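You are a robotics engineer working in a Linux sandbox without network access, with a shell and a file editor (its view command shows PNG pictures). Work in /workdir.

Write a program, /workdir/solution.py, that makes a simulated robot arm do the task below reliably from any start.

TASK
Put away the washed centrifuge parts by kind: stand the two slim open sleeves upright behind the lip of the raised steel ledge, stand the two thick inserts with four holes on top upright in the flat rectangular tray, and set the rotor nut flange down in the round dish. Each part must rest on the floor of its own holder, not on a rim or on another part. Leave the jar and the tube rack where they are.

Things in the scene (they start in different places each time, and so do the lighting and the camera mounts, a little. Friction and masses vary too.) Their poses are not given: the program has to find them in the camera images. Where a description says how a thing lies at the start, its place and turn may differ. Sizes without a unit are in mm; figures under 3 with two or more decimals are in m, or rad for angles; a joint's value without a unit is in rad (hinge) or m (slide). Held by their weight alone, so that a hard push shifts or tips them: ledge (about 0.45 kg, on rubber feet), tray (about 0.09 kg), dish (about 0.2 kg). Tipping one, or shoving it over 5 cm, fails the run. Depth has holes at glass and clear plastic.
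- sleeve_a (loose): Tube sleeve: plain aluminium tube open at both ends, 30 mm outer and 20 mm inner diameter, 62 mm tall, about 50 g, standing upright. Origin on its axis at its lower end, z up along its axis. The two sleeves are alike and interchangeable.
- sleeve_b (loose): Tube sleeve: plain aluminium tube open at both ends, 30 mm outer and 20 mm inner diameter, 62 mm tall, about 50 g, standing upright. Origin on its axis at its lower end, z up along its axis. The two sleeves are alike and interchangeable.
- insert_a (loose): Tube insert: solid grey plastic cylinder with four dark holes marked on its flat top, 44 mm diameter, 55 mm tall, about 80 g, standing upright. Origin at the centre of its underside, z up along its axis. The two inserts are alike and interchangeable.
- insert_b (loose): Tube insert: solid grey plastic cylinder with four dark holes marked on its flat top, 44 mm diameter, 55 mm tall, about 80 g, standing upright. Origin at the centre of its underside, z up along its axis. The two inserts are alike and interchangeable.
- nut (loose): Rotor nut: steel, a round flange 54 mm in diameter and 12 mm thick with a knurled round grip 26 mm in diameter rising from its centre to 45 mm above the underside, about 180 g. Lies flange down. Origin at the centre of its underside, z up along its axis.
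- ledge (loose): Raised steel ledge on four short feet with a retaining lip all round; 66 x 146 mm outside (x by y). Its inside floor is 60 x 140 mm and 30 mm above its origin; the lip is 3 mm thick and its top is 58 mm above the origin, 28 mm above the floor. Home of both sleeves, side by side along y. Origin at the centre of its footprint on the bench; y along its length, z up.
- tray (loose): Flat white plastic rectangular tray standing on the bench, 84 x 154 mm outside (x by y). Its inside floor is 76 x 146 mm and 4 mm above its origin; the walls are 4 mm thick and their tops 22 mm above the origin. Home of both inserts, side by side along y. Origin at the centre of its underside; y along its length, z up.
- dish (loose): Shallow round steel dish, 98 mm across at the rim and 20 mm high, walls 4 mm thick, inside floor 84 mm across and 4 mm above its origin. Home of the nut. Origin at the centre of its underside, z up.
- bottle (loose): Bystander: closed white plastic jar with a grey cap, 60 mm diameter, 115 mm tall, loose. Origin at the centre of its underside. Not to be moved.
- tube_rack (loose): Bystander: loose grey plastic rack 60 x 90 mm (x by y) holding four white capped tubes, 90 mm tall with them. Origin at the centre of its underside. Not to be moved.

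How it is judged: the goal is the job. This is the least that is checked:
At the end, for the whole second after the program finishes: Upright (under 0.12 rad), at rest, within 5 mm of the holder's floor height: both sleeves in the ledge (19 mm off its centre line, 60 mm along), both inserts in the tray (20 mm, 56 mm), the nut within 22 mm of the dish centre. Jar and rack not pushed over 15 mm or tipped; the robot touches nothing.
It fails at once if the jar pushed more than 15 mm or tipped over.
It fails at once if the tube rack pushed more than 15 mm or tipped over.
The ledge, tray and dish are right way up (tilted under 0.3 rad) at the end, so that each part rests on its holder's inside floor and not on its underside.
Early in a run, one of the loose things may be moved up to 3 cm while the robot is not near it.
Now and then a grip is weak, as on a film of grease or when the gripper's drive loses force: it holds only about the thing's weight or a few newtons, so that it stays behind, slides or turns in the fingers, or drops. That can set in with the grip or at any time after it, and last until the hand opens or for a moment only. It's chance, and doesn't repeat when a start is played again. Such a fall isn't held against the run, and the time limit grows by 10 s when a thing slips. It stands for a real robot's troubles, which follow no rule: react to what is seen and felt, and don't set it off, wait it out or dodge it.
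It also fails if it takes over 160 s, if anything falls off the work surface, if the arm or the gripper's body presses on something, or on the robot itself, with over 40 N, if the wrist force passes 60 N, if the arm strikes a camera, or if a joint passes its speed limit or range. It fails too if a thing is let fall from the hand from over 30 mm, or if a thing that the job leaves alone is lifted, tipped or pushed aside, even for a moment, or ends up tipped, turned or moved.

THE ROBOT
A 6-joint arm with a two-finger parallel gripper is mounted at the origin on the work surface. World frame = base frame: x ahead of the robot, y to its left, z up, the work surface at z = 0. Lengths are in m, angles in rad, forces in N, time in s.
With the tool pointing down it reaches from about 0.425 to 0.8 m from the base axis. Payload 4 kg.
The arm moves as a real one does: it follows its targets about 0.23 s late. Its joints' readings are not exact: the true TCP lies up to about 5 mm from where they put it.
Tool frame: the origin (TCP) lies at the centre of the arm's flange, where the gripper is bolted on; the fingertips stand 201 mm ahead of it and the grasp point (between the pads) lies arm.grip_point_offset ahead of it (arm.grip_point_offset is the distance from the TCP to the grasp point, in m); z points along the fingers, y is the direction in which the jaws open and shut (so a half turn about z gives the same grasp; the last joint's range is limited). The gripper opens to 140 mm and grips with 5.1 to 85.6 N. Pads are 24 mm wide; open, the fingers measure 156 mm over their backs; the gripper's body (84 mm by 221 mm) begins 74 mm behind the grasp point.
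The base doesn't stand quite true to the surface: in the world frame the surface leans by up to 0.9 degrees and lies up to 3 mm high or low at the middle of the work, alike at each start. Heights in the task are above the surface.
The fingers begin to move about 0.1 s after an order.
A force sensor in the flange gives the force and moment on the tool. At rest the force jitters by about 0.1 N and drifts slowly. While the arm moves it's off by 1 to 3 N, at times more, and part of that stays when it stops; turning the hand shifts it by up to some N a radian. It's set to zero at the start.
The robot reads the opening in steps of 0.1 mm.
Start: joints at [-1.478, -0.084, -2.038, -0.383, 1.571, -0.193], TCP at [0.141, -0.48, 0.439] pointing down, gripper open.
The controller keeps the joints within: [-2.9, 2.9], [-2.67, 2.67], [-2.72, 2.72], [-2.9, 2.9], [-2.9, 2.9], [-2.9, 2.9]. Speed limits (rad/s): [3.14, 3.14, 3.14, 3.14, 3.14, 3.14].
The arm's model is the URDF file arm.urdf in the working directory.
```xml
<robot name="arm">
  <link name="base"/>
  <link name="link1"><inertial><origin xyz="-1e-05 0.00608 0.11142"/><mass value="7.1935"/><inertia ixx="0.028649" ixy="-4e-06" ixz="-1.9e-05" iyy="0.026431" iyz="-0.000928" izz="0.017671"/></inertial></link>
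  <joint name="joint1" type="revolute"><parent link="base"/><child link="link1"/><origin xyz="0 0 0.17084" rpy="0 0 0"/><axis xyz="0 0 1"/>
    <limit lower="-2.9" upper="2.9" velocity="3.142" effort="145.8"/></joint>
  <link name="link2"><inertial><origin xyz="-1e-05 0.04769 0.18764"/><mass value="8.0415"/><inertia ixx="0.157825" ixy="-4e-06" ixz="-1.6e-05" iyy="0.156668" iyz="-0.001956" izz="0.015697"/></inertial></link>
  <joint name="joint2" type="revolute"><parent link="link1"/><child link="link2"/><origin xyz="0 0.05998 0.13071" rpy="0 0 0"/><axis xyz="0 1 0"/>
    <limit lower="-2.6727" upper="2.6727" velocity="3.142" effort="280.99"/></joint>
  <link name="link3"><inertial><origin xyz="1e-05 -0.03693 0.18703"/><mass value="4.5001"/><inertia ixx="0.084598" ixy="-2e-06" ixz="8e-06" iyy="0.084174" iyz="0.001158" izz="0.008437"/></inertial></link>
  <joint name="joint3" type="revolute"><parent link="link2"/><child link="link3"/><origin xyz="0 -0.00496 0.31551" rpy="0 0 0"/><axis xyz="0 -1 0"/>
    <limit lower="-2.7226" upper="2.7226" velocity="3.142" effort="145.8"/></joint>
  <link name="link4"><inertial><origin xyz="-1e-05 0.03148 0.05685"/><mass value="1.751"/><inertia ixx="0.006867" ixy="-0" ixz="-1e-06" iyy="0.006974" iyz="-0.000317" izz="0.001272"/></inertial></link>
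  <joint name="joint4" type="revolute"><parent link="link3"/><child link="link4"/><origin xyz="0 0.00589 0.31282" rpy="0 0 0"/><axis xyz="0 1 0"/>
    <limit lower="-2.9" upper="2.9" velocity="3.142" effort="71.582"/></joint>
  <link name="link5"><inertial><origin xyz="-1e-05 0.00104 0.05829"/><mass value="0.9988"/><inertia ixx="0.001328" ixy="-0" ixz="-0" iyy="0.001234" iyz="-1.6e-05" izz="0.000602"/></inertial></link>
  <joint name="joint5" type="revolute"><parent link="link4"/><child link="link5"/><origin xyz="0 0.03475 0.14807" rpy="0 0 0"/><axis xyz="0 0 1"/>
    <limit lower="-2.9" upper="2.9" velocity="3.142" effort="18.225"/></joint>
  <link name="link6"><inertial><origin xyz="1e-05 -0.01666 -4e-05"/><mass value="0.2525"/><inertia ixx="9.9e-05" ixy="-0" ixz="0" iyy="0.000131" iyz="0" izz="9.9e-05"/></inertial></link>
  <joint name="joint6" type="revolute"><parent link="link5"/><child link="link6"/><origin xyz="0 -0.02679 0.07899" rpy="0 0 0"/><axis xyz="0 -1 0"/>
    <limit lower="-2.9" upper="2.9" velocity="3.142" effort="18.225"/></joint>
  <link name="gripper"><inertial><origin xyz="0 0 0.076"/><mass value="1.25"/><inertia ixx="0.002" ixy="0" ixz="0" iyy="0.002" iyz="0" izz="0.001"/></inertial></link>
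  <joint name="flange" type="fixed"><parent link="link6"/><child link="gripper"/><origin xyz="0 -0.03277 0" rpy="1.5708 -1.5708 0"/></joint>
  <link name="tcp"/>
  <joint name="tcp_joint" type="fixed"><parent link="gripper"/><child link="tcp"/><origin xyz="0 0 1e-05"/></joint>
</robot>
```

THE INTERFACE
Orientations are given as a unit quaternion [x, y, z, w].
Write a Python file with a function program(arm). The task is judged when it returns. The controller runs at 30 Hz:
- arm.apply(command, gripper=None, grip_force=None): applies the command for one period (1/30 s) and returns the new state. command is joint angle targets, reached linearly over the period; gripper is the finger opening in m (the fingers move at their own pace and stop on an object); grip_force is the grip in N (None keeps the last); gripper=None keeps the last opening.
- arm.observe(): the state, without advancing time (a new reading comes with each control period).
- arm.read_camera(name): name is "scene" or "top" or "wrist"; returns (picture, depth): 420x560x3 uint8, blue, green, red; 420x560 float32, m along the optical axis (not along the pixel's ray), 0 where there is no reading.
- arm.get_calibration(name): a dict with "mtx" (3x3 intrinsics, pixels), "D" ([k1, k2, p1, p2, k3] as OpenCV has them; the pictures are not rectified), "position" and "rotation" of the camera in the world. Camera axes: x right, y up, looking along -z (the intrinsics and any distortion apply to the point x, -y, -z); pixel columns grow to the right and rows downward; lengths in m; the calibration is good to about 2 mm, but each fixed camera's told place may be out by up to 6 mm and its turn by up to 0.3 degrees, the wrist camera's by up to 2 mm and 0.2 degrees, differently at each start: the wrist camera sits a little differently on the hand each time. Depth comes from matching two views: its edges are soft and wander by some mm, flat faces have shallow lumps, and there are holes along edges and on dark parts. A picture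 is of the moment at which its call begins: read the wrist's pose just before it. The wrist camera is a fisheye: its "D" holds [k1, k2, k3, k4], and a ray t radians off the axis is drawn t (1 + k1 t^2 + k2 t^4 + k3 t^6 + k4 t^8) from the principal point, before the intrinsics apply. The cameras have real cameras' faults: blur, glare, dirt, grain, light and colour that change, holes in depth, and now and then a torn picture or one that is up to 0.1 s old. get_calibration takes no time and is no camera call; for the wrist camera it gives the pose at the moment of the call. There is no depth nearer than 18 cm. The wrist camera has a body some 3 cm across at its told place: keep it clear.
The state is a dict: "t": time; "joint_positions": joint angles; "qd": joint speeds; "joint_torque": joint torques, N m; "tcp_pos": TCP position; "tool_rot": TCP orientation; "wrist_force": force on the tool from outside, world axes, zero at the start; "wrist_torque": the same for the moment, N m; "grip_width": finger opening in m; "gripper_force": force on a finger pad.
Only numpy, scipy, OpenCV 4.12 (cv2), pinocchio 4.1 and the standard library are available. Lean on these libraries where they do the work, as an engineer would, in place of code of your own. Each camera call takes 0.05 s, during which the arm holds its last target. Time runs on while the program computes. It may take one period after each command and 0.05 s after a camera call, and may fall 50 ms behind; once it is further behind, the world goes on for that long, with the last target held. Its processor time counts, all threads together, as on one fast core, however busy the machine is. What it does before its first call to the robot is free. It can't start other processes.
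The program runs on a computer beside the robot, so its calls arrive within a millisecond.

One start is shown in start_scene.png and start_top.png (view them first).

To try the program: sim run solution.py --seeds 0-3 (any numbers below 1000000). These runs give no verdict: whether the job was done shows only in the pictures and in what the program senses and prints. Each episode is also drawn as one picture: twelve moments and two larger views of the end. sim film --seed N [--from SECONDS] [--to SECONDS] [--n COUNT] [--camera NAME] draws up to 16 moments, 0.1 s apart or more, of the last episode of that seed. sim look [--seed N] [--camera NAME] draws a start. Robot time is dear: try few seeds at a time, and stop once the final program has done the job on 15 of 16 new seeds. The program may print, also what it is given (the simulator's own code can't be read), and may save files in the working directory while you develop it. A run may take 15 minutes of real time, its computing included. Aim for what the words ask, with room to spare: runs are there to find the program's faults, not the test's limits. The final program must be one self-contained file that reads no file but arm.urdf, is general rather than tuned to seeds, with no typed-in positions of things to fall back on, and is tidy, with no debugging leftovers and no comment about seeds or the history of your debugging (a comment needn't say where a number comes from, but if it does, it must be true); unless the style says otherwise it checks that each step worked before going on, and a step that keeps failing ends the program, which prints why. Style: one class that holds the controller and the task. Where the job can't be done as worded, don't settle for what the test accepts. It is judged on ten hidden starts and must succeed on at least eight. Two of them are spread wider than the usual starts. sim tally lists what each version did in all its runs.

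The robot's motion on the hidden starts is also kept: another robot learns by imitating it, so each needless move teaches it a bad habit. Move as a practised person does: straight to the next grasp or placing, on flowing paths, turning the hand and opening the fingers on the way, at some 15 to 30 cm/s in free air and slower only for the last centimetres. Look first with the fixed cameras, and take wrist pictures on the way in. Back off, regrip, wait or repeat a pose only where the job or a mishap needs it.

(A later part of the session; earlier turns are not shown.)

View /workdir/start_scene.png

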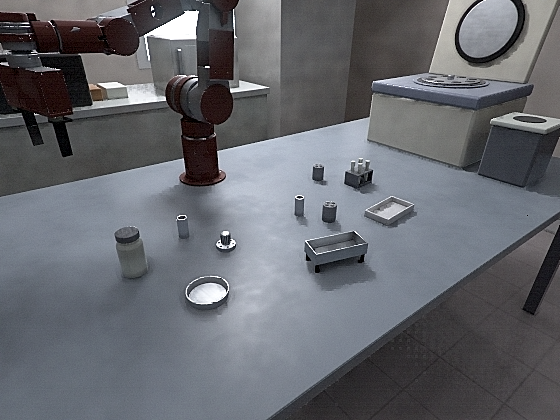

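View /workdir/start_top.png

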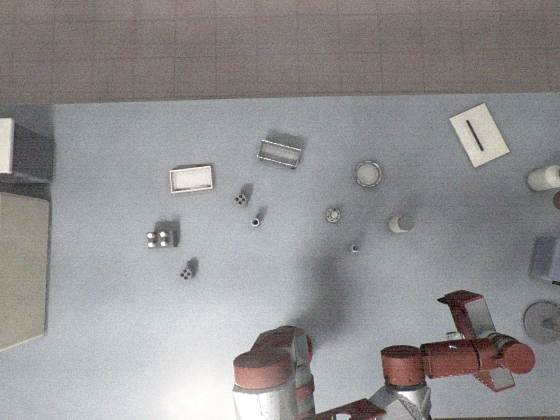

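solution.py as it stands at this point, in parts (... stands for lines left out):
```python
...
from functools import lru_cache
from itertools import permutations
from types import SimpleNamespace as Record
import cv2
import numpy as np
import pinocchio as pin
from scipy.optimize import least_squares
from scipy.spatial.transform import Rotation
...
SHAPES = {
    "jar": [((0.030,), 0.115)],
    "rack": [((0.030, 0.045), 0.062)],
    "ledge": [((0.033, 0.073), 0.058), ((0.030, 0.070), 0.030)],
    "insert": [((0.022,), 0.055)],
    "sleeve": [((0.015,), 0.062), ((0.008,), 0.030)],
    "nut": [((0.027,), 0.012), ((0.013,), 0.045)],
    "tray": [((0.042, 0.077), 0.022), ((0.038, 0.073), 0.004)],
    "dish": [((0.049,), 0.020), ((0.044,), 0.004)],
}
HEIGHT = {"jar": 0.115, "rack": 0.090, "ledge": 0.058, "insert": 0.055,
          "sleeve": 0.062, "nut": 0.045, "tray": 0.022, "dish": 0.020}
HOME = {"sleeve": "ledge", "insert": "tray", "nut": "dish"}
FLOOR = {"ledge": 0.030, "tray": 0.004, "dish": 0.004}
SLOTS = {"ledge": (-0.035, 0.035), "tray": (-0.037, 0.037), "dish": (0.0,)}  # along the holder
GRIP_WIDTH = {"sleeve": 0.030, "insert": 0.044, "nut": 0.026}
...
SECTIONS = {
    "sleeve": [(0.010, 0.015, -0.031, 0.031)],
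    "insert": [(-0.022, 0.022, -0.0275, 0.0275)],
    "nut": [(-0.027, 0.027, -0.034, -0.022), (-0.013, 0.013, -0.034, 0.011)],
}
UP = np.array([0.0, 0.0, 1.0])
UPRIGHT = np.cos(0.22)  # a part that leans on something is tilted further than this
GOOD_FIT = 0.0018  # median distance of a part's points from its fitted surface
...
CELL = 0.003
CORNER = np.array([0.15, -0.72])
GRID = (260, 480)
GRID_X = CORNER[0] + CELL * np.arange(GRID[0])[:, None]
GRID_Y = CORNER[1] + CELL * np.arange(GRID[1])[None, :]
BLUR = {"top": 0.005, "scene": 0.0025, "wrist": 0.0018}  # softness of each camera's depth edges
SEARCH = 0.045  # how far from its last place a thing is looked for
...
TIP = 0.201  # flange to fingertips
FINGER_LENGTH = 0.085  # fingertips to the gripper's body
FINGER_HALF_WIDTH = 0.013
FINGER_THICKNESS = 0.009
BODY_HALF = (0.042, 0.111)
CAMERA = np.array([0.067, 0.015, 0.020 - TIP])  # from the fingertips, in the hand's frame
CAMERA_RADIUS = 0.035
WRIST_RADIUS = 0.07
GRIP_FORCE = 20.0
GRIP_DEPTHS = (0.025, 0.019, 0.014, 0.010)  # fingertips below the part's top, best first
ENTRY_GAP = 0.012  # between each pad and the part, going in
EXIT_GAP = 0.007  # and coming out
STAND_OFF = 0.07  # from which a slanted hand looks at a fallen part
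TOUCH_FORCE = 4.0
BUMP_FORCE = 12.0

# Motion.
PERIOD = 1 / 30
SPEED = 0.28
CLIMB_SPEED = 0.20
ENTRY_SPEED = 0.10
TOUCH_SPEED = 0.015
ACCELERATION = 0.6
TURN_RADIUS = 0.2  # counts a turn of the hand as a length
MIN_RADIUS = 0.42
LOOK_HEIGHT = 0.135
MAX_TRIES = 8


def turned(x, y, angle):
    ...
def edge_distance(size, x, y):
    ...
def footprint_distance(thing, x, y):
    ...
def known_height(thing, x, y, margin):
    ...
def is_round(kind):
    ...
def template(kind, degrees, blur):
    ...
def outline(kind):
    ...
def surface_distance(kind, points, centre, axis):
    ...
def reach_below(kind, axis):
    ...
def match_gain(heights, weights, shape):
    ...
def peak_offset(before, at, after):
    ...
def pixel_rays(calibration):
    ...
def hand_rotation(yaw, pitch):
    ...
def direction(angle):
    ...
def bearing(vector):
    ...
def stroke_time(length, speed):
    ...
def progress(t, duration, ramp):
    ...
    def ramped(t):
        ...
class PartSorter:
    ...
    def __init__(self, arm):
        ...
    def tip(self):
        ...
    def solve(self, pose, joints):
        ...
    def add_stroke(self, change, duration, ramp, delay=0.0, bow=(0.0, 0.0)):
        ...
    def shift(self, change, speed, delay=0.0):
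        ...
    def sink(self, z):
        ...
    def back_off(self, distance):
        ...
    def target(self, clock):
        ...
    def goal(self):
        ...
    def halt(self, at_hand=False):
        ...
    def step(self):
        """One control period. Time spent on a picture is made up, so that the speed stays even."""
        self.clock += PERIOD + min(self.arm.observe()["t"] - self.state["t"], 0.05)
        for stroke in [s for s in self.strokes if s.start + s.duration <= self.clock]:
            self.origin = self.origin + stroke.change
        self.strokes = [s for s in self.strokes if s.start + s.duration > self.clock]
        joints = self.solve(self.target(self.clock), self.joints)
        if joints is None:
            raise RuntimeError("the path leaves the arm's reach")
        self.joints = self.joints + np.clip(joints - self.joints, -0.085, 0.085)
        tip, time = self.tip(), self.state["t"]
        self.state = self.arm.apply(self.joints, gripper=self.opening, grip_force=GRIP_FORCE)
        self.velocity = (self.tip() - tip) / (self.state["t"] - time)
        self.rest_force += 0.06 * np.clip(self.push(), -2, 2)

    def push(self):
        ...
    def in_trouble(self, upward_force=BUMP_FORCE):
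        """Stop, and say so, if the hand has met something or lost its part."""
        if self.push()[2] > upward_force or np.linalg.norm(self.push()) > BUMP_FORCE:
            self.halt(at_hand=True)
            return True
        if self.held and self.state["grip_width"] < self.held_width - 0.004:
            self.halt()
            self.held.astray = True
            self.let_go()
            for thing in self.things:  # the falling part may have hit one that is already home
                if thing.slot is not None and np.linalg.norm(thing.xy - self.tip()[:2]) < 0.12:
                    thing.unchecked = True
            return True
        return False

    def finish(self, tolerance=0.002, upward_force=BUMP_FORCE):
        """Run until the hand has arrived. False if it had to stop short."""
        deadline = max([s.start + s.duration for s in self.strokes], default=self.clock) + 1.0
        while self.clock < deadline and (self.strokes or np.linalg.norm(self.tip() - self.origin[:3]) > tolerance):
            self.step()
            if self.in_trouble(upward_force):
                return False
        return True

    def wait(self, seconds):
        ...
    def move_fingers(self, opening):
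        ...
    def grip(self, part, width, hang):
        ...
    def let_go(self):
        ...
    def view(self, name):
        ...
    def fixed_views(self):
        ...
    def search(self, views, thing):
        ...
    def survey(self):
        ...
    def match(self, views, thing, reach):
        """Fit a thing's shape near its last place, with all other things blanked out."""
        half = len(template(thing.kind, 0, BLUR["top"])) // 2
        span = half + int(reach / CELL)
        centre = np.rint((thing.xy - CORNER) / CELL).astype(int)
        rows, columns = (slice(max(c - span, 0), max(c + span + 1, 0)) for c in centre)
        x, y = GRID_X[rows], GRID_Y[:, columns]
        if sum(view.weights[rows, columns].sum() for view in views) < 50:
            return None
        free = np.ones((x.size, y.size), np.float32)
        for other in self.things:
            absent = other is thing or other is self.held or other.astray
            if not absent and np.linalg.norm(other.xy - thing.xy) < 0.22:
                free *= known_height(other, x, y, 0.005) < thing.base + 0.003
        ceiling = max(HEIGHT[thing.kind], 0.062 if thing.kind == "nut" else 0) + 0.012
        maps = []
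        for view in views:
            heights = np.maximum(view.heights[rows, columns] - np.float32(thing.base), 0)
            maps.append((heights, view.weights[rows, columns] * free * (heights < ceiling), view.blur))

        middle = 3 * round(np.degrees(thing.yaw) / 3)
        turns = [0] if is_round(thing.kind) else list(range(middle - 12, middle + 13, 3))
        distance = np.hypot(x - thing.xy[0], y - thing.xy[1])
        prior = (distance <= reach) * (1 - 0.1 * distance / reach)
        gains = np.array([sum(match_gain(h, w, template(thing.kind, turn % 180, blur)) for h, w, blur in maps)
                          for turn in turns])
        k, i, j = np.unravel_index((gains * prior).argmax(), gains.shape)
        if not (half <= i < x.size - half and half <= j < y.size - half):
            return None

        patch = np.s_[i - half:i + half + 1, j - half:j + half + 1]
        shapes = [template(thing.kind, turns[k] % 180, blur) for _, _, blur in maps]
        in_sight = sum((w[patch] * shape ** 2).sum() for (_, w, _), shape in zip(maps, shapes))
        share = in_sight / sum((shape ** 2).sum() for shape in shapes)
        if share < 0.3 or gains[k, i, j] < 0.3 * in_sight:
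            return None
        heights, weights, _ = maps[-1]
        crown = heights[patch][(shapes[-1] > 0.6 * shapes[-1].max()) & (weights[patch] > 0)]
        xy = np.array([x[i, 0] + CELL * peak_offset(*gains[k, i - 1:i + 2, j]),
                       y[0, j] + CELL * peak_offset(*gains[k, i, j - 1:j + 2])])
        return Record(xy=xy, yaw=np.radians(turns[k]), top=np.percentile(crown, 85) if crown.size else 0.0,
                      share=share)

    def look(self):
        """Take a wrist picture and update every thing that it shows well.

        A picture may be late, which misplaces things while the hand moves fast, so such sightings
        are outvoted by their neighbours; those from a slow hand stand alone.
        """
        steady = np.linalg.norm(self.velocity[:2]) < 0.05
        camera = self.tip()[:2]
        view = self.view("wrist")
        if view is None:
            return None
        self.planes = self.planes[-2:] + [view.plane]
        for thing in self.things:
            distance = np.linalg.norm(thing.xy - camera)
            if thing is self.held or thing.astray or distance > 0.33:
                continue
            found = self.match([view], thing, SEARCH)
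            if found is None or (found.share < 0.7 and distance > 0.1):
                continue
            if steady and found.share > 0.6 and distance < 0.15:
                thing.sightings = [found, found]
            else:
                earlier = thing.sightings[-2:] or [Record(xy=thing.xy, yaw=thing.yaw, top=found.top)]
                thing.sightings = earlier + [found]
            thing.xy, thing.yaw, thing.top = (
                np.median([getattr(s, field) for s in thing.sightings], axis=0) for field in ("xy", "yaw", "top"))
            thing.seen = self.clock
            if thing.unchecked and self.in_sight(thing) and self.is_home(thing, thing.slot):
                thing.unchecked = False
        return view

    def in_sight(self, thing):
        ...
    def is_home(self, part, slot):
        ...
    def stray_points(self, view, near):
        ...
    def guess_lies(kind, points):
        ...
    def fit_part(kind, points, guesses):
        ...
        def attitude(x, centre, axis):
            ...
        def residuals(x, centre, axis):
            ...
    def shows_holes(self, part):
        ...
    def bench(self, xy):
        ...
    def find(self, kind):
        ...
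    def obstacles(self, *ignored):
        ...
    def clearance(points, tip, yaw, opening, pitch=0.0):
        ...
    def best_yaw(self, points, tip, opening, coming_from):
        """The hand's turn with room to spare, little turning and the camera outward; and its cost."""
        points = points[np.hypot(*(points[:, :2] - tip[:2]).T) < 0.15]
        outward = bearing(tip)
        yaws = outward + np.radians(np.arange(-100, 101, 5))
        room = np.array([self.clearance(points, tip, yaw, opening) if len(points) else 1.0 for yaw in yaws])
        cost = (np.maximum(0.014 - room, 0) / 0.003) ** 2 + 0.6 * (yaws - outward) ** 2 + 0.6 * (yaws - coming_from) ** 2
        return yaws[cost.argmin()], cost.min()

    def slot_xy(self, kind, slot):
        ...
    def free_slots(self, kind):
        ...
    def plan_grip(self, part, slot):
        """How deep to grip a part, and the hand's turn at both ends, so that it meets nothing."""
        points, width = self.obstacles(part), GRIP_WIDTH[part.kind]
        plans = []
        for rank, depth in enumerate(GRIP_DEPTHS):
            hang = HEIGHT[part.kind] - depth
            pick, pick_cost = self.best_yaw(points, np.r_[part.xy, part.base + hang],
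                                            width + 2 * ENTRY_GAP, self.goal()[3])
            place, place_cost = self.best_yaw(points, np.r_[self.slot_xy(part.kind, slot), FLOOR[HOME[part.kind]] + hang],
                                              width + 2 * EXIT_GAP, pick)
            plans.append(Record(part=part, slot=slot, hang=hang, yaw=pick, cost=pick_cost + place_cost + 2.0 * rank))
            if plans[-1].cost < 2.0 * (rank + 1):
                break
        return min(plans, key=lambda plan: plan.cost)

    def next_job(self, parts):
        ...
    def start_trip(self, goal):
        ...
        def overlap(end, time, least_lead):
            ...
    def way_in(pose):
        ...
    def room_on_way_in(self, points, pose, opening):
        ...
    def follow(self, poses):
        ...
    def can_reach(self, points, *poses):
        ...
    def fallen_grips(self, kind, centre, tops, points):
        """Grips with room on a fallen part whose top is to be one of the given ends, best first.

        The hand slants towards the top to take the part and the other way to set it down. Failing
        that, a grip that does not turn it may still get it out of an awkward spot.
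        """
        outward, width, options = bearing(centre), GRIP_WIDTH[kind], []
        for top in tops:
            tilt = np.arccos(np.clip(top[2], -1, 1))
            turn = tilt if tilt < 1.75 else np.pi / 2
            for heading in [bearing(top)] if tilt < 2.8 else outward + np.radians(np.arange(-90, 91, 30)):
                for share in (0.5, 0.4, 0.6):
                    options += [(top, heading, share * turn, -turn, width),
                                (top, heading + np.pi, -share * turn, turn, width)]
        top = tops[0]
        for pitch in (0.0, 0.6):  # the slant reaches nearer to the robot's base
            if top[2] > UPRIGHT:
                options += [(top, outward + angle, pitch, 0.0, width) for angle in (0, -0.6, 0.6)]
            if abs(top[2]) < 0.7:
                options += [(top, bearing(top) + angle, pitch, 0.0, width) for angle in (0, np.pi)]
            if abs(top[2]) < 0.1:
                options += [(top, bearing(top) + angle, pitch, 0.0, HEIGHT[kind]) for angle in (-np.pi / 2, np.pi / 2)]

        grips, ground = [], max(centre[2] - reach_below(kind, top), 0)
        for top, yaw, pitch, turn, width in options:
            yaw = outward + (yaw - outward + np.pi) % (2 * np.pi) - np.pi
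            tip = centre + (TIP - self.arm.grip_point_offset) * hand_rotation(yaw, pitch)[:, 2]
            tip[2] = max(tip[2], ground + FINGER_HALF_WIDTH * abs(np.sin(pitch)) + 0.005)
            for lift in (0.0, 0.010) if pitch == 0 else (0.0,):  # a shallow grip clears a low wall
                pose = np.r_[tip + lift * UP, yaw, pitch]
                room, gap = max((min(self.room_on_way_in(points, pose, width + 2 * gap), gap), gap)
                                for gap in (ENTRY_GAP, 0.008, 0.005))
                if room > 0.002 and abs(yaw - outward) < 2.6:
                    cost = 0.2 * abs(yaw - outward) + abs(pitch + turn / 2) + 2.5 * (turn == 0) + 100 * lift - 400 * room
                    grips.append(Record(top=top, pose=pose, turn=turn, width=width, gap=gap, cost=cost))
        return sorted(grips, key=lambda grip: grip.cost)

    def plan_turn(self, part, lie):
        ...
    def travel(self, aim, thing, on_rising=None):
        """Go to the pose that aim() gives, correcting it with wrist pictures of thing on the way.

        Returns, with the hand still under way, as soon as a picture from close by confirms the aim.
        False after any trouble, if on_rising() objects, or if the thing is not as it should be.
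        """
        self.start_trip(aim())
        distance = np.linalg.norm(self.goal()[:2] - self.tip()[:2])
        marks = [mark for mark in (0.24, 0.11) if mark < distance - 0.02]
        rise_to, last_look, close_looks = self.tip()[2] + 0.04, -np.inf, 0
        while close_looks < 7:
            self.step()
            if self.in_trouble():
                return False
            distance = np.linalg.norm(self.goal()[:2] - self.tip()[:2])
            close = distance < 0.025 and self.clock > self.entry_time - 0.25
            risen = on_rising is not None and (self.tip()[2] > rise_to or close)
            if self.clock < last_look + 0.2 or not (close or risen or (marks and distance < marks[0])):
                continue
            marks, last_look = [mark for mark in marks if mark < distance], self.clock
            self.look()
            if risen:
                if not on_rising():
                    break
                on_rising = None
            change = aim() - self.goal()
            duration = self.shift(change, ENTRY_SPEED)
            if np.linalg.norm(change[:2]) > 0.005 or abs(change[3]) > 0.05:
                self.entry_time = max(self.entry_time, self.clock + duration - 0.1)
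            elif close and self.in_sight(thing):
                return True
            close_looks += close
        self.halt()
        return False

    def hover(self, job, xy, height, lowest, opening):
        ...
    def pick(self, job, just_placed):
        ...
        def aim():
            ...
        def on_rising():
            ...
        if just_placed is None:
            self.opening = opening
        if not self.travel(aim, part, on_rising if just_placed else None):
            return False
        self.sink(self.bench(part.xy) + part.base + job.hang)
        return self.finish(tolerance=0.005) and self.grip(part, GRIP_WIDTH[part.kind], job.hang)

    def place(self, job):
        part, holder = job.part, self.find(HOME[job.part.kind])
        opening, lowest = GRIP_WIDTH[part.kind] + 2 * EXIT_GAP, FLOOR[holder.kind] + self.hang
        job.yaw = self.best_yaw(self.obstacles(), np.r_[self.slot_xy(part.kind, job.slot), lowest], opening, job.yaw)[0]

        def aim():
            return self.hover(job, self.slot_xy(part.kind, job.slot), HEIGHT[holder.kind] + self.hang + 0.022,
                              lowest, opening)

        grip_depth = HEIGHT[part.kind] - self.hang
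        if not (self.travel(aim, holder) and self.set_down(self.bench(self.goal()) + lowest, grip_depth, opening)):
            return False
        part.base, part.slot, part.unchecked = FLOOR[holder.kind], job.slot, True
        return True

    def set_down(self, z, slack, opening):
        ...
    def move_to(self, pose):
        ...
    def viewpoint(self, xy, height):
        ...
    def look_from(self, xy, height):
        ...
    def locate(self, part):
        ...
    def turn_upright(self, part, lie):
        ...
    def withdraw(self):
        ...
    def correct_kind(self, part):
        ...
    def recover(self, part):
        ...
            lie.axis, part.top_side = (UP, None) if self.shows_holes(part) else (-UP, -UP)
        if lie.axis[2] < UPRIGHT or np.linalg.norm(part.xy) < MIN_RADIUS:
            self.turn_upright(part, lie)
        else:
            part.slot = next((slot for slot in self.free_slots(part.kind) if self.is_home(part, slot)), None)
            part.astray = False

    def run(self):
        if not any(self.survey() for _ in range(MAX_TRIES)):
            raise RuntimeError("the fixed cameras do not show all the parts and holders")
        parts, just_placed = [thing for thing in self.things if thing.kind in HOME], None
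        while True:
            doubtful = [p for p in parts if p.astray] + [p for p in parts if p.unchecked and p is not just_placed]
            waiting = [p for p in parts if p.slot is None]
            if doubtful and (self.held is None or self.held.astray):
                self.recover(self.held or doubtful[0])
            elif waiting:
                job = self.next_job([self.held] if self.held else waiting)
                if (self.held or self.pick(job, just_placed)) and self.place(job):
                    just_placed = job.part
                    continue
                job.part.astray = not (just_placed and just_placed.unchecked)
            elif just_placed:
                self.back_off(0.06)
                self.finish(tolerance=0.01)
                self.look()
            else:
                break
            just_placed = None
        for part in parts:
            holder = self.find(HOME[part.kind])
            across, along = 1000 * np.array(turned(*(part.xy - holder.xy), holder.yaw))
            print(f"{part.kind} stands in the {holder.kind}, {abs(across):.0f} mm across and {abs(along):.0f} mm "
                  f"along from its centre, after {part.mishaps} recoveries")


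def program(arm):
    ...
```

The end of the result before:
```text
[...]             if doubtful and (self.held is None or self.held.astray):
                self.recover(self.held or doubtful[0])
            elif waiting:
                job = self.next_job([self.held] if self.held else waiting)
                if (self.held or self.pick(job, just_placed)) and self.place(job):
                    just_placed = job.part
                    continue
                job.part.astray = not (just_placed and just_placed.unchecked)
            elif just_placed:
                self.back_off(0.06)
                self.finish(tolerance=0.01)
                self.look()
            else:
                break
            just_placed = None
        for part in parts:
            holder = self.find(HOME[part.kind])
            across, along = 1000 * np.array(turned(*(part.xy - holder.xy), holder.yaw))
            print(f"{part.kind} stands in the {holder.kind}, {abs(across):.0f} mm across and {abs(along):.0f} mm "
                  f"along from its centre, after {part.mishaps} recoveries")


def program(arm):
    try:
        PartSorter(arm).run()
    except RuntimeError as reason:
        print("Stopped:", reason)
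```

```bash
cd /workdir; python3 - <<'E'
s=open('solution.py').read()
def rep(a,b):
    global s
    assert s.count(a)==1,(s.count(a),a)
    s=s.replace(a,b)
rep('''                job.part.astray = not (just_placed and just_placed.unchecked)
''','''                if not (just_placed and just_placed.unchecked):  # otherwise that was the trouble
                    job.part.astray = True
''')
rep('''        rise_to, last_look, close_looks = self.tip()[2] + 0.04, -np.inf, 0
        while close_looks < 7:''','''        rise_to, last_look, close_looks, objections = self.tip()[2] + 0.04, -np.inf, 0, 0
        while close_looks < 7 and objections < 2:''')
rep('''            if risen:
                if not on_rising():
                    break
                on_rising = None
''','''            if risen and on_rising():
                on_rising = None
            elif risen:
                objections += 1
''')
rep("elif close and self.in_sight(thing):","elif close and on_rising is None and self.in_sight(thing):")
rep("if on_rising() objects, or if the thing is not as it should be.","if on_rising() objects twice, or if the thing is not as it should be.")
rep('''                self.finish(tolerance=0.01)
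                self.look()
''','''                self.finish(tolerance=0.01)
                for _ in range(2):
                    if just_placed.unchecked:
                        self.look()
''')
rep('''            return False
        self.sink(self.bench(part.xy) + part.base''','''            return False
        if np.linalg.norm(part.xy) < MIN_RADIUS - 0.025:  # too near the base for an upright hand
            self.halt()
            return False
        self.sink(self.bench(part.xy) + part.base''')
rep('''        ceiling = max(HEIGHT[thing.kind], 0.062 if thing.kind == "nut" else 0) + 0.012
''','''        # Anything much higher is another thing; what was taken for the nut may yet be a sleeve.
        ceiling = HEIGHT["sleeve" if thing.kind == "nut" else thing.kind] + 0.012
''')
rep('''        cost = (np.maximum(0.014 - room, 0) / 0.003) ** 2 + 0.6 * (yaws - outward) ** 2 + 0.6 * (yaws - coming_from) ** 2
''','''        turning = (yaws - outward) ** 2 + (yaws - coming_from) ** 2
        cost = (np.maximum(0.014 - room, 0) / 0.003) ** 2 + 0.6 * turning
''')
rep('''            place, place_cost = self.best_yaw(points, np.r_[self.slot_xy(part.kind, slot), FLOOR[HOME[part.kind]] + hang],
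                                              width + 2 * EXIT_GAP, pick)
''','''            end = np.r_[self.slot_xy(part.kind, slot), FLOOR[HOME[part.kind]] + hang]
            _, place_cost = self.best_yaw(points, end, width + 2 * EXIT_GAP, pick)
''')
rep('''                    cost = 0.2 * abs(yaw - outward) + abs(pitch + turn / 2) + 2.5 * (turn == 0) + 100 * lift - 400 * room
''','''                    awkward = 0.2 * abs(yaw - outward) + abs(pitch + turn / 2) + 100 * lift
                    cost = awkward + 2.5 * (turn == 0) - 400 * room
''')
rep('''        in_sight = sum((w[patch]''','''        visible = sum((w[patch]''')
rep("share = in_sight /","share = visible /")
rep("0.3 * in_sight","0.3 * visible")
rep('''        camera = self.tip()[:2]
''','''        hand = self.tip()[:2]
''')
rep("thing.xy - camera)","thing.xy - hand)")
rep("np.clip(joints - self.joints, -0.085, 0.085)","np.clip(joints - self.joints, -JOINT_SPEED * PERIOD, JOINT_SPEED * PERIOD)")
rep("ACCELERATION = 0.6","JOINT_SPEED = 2.5\nACCELERATION = 0.6")
rep('''    def run(self):
''','''    def run(self):
        """Put away part after part, first clearing up whatever has gone wrong or is in doubt."""
''')
rep('''    def place(self, job):
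''','''    def place(self, job):
        """Carry the held part to its slot and set it down there."""
''')
open('solution.py','w').write(s)
E
awk 'length>120{print FILENAME": "FNR}' solution.py; sed -n 1,100p solution.py; sim run solution.py --seeds 100-103
```

```text
"""Put the washed centrifuge parts away: sleeves in the ledge, inserts in the tray, nut in the dish.

Things are found by matching their known top-view shapes against height maps made from depth:
first with the two fixed cameras, then again and again with the wrist camera on the way in.
Motion is a sum of overlapping smooth strokes, so that a new sighting bends the path without a stop.

A hand pose is [x, y, z, yaw, pitch] of the point between the fingertips. The wrist camera sits on
the side that yaw points to, and a positive pitch swings the fingers away from that side.
"""
from functools import lru_cache
from itertools import permutations
from types import SimpleNamespace as Record

import cv2
import numpy as np
import pinocchio as pin
from scipy.optimize import least_squares
from scipy.spatial.transform import Rotation

# Top views as layers painted in order: (radius,) or (half x, half y), and the layer's height.
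SHAPES = {
    "jar": [((0.030,), 0.115)],
    "rack": [((0.030, 0.045), 0.062)],
    "ledge": [((0.033, 0.073), 0.058), ((0.030, 0.070), 0.030)],
    "insert": [((0.022,), 0.055)],
    "sleeve": [((0.015,), 0.062), ((0.008,), 0.030)],
    "nut": [((0.027,), 0.012), ((0.013,), 0.045)],
    "tray": [((0.042, 0.077), 0.022), ((0.038, 0.073), 0.004)],
    "dish": [((0.049,), 0.020), ((0.044,), 0.004)],
}
HEIGHT = {"jar": 0.115, "rack": 0.090, "ledge": 0.058, "insert": 0.055,
          "sleeve": 0.062, "nut": 0.045, "tray": 0.022, "dish": 0.020}
HOME = {"sleeve": "ledge", "insert": "tray", "nut": "dish"}
FLOOR = {"ledge": 0.030, "tray": 0.004, "dish": 0.004}
SLOTS = {"ledge": (-0.035, 0.035), "tray": (-0.037, 0.037), "dish": (0.0,)}  # along the holder
GRIP_WIDTH = {"sleeve": 0.030, "insert": 0.044, "nut": 0.026}
# Sections of the parts as (inner radius, outer radius, bottom, top), measured from the point on the
# axis by which a fallen part is gripped.
SECTIONS = {
    "sleeve": [(0.010, 0.015, -0.031, 0.031)],
    "insert": [(-0.022, 0.022, -0.0275, 0.0275)],
    "nut": [(-0.027, 0.027, -0.034, -0.022), (-0.013, 0.013, -0.034, 0.011)],
}
UP = np.array([0.0, 0.0, 1.0])
UPRIGHT = np.cos(0.22)  # a part that leans on something is tilted further than this
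GOOD_FIT = 0.0018  # median distance of a part's points from its fitted surface

# Height maps.
CELL = 0.003
CORNER = np.array([0.15, -0.72])
GRID = (260, 480)
GRID_X = CORNER[0] + CELL * np.arange(GRID[0])[:, None]
GRID_Y = CORNER[1] + CELL * np.arange(GRID[1])[None, :]
BLUR = {"top": 0.005, "scene": 0.0025, "wrist": 0.0018}  # softness of each camera's depth edges
SEARCH = 0.045  # how far from its last place a thing is looked for

# The hand.
TIP = 0.201  # flange to fingertips
FINGER_LENGTH = 0.085  # fingertips to the gripper's body
FINGER_HALF_WIDTH = 0.013
FINGER_THICKNESS = 0.009
BODY_HALF = (0.042, 0.111)
CAMERA = np.array([0.067, 0.015, 0.020 - TIP])  # from the fingertips, in the hand's frame
CAMERA_RADIUS = 0.035
WRIST_RADIUS = 0.07
GRIP_FORCE = 20.0
GRIP_DEPTHS = (0.025, 0.019, 0.014, 0.010)  # fingertips below the part's top, best first
ENTRY_GAP = 0.012  # between each pad and the part, going in
EXIT_GAP = 0.007  # and coming out
STAND_OFF = 0.07  # from which a slanted hand looks at a fallen part
TOUCH_FORCE = 4.0
BUMP_FORCE = 12.0

# Motion.
PERIOD = 1 / 30
SPEED = 0.28
CLIMB_SPEED = 0.20
ENTRY_SPEED = 0.10
TOUCH_SPEED = 0.015
JOINT_SPEED = 2.5
ACCELERATION = 0.6
TURN_RADIUS = 0.2  # counts a turn of the hand as a length
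MIN_RADIUS = 0.42
LOOK_HEIGHT = 0.135
MAX_TRIES = 8


def turned(x, y, angle):
    """Coordinates of (x, y) in a frame turned by angle."""
    c, s = np.cos(angle), np.sin(angle)
    return c * x + s * y, c * y - s * x


def edge_distance(size, x, y):
    """Signed distance to the outline of a disc or rectangle, negative inside."""
    if len(size) == 1:
        return np.hypot(x, y) - size[0]
    dx, dy = np.abs(x) - size[0], np.abs(y) - size[1]
    return np.hypot(np.maximum(dx, 0), np.maximum(dy, 0)) + np.minimum(np.maximum(dx, dy), 0)

seed 100: ran (35.17 s, 0.63 s of it while the program computed)
  peaks (forces smoothed over 0.04 s; joint_speed as a share of its limit): {'wrist_N': 7.77, 'joint_speed': 0.37}
  printed:
    insert stands in the tray, 2 mm across and 35 mm along from its centre, after 1 recoveries
    insert stands in the tray, 0 mm across and 39 mm along from its centre, after 0 recoveries
    sleeve stands in the ledge, 0 mm across and 35 mm along from its centre, after 0 recoveries
    sleeve stands in the ledge, 2 mm across and 36 mm along from its centre, after 0 recoveries
    nut stands in the dish, 0 mm across and 1 mm along from its centre, after 0 recoveries
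seed 101: ran (32.03 s, 0.5 s of it while the program computed)
  peaks (forces smoothed over 0.04 s; joint_speed as a share of its limit): {'wrist_N': 9.85, 'joint_speed': 0.36}
  printed:
    insert stands in the tray, 1 mm across and 35 mm along from its centre, after 0 recoveries
    insert stands in the tray, 1 mm across and 37 mm along from its centre, after 0 recoveries
    nut stands in the dish, 2 mm across and 2 mm along from its centre, after 0 recoveries
    sleeve stands in the ledge, 1 mm across and 31 mm along from its centre, after 0 recoveries
    sleeve stands in the ledge, 0 mm across and 37 mm along from its centre, after 0 recoveries
seed 102: ran (31.54 s, 0.51 s of it while the program computed)
  peaks (forces smoothed over 0.04 s; joint_speed as a share of its limit): {'wrist_N': 12.59, 'joint_speed': 0.32}
  printed:
    insert stands in the tray, 0 mm across and 36 mm along from its centre, after 0 recoveries
    insert stands in the tray, 2 mm across and 38 mm along from its centre, after 0 recoveries
    sleeve stands in the ledge, 1 mm across and 33 mm along from its centre, after 0 recoveries
    sleeve stands in the ledge, 3 mm across and 35 mm along from its centre, after 0 recoveries
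    nut stands in the dish, 0 mm across and 1 mm along from its centre, after 0 recoveries
seed 103: ran (32.57 s, 0.49 s of it while the program computed)
  peaks (forces smoothed over 0.04 s; joint_speed as a share of its limit): {'wrist_N': 8.96, 'joint_speed': 0.33}
  printed:
    insert stands in the tray, 2 mm across and 39 mm along from its centre, after 0 recoveries
    insert stands in the tray, 1 mm across and 31 mm along from its centre, after 0 recoveries
    sleeve stands in the ledge, 1 mm across and 32 mm along from its centre, after 0 recoveries
    nut stands in the dish, 0 mm across and 0 mm along from its centre, after 0 recoveries
    sleeve stands in the ledge, 0 mm across and 40 mm along from its centre, after 0 recoveries
seed 100 drawn, picture: /workdir/pics/film_58_100.png
seed 101 drawn, picture: /workdir/pics/film_58_101.png
seed 102 drawn, picture: /workdir/pics/film_58_102.png
seed 103 drawn, picture: /workdir/pics/film_58_103.png
4 run
```

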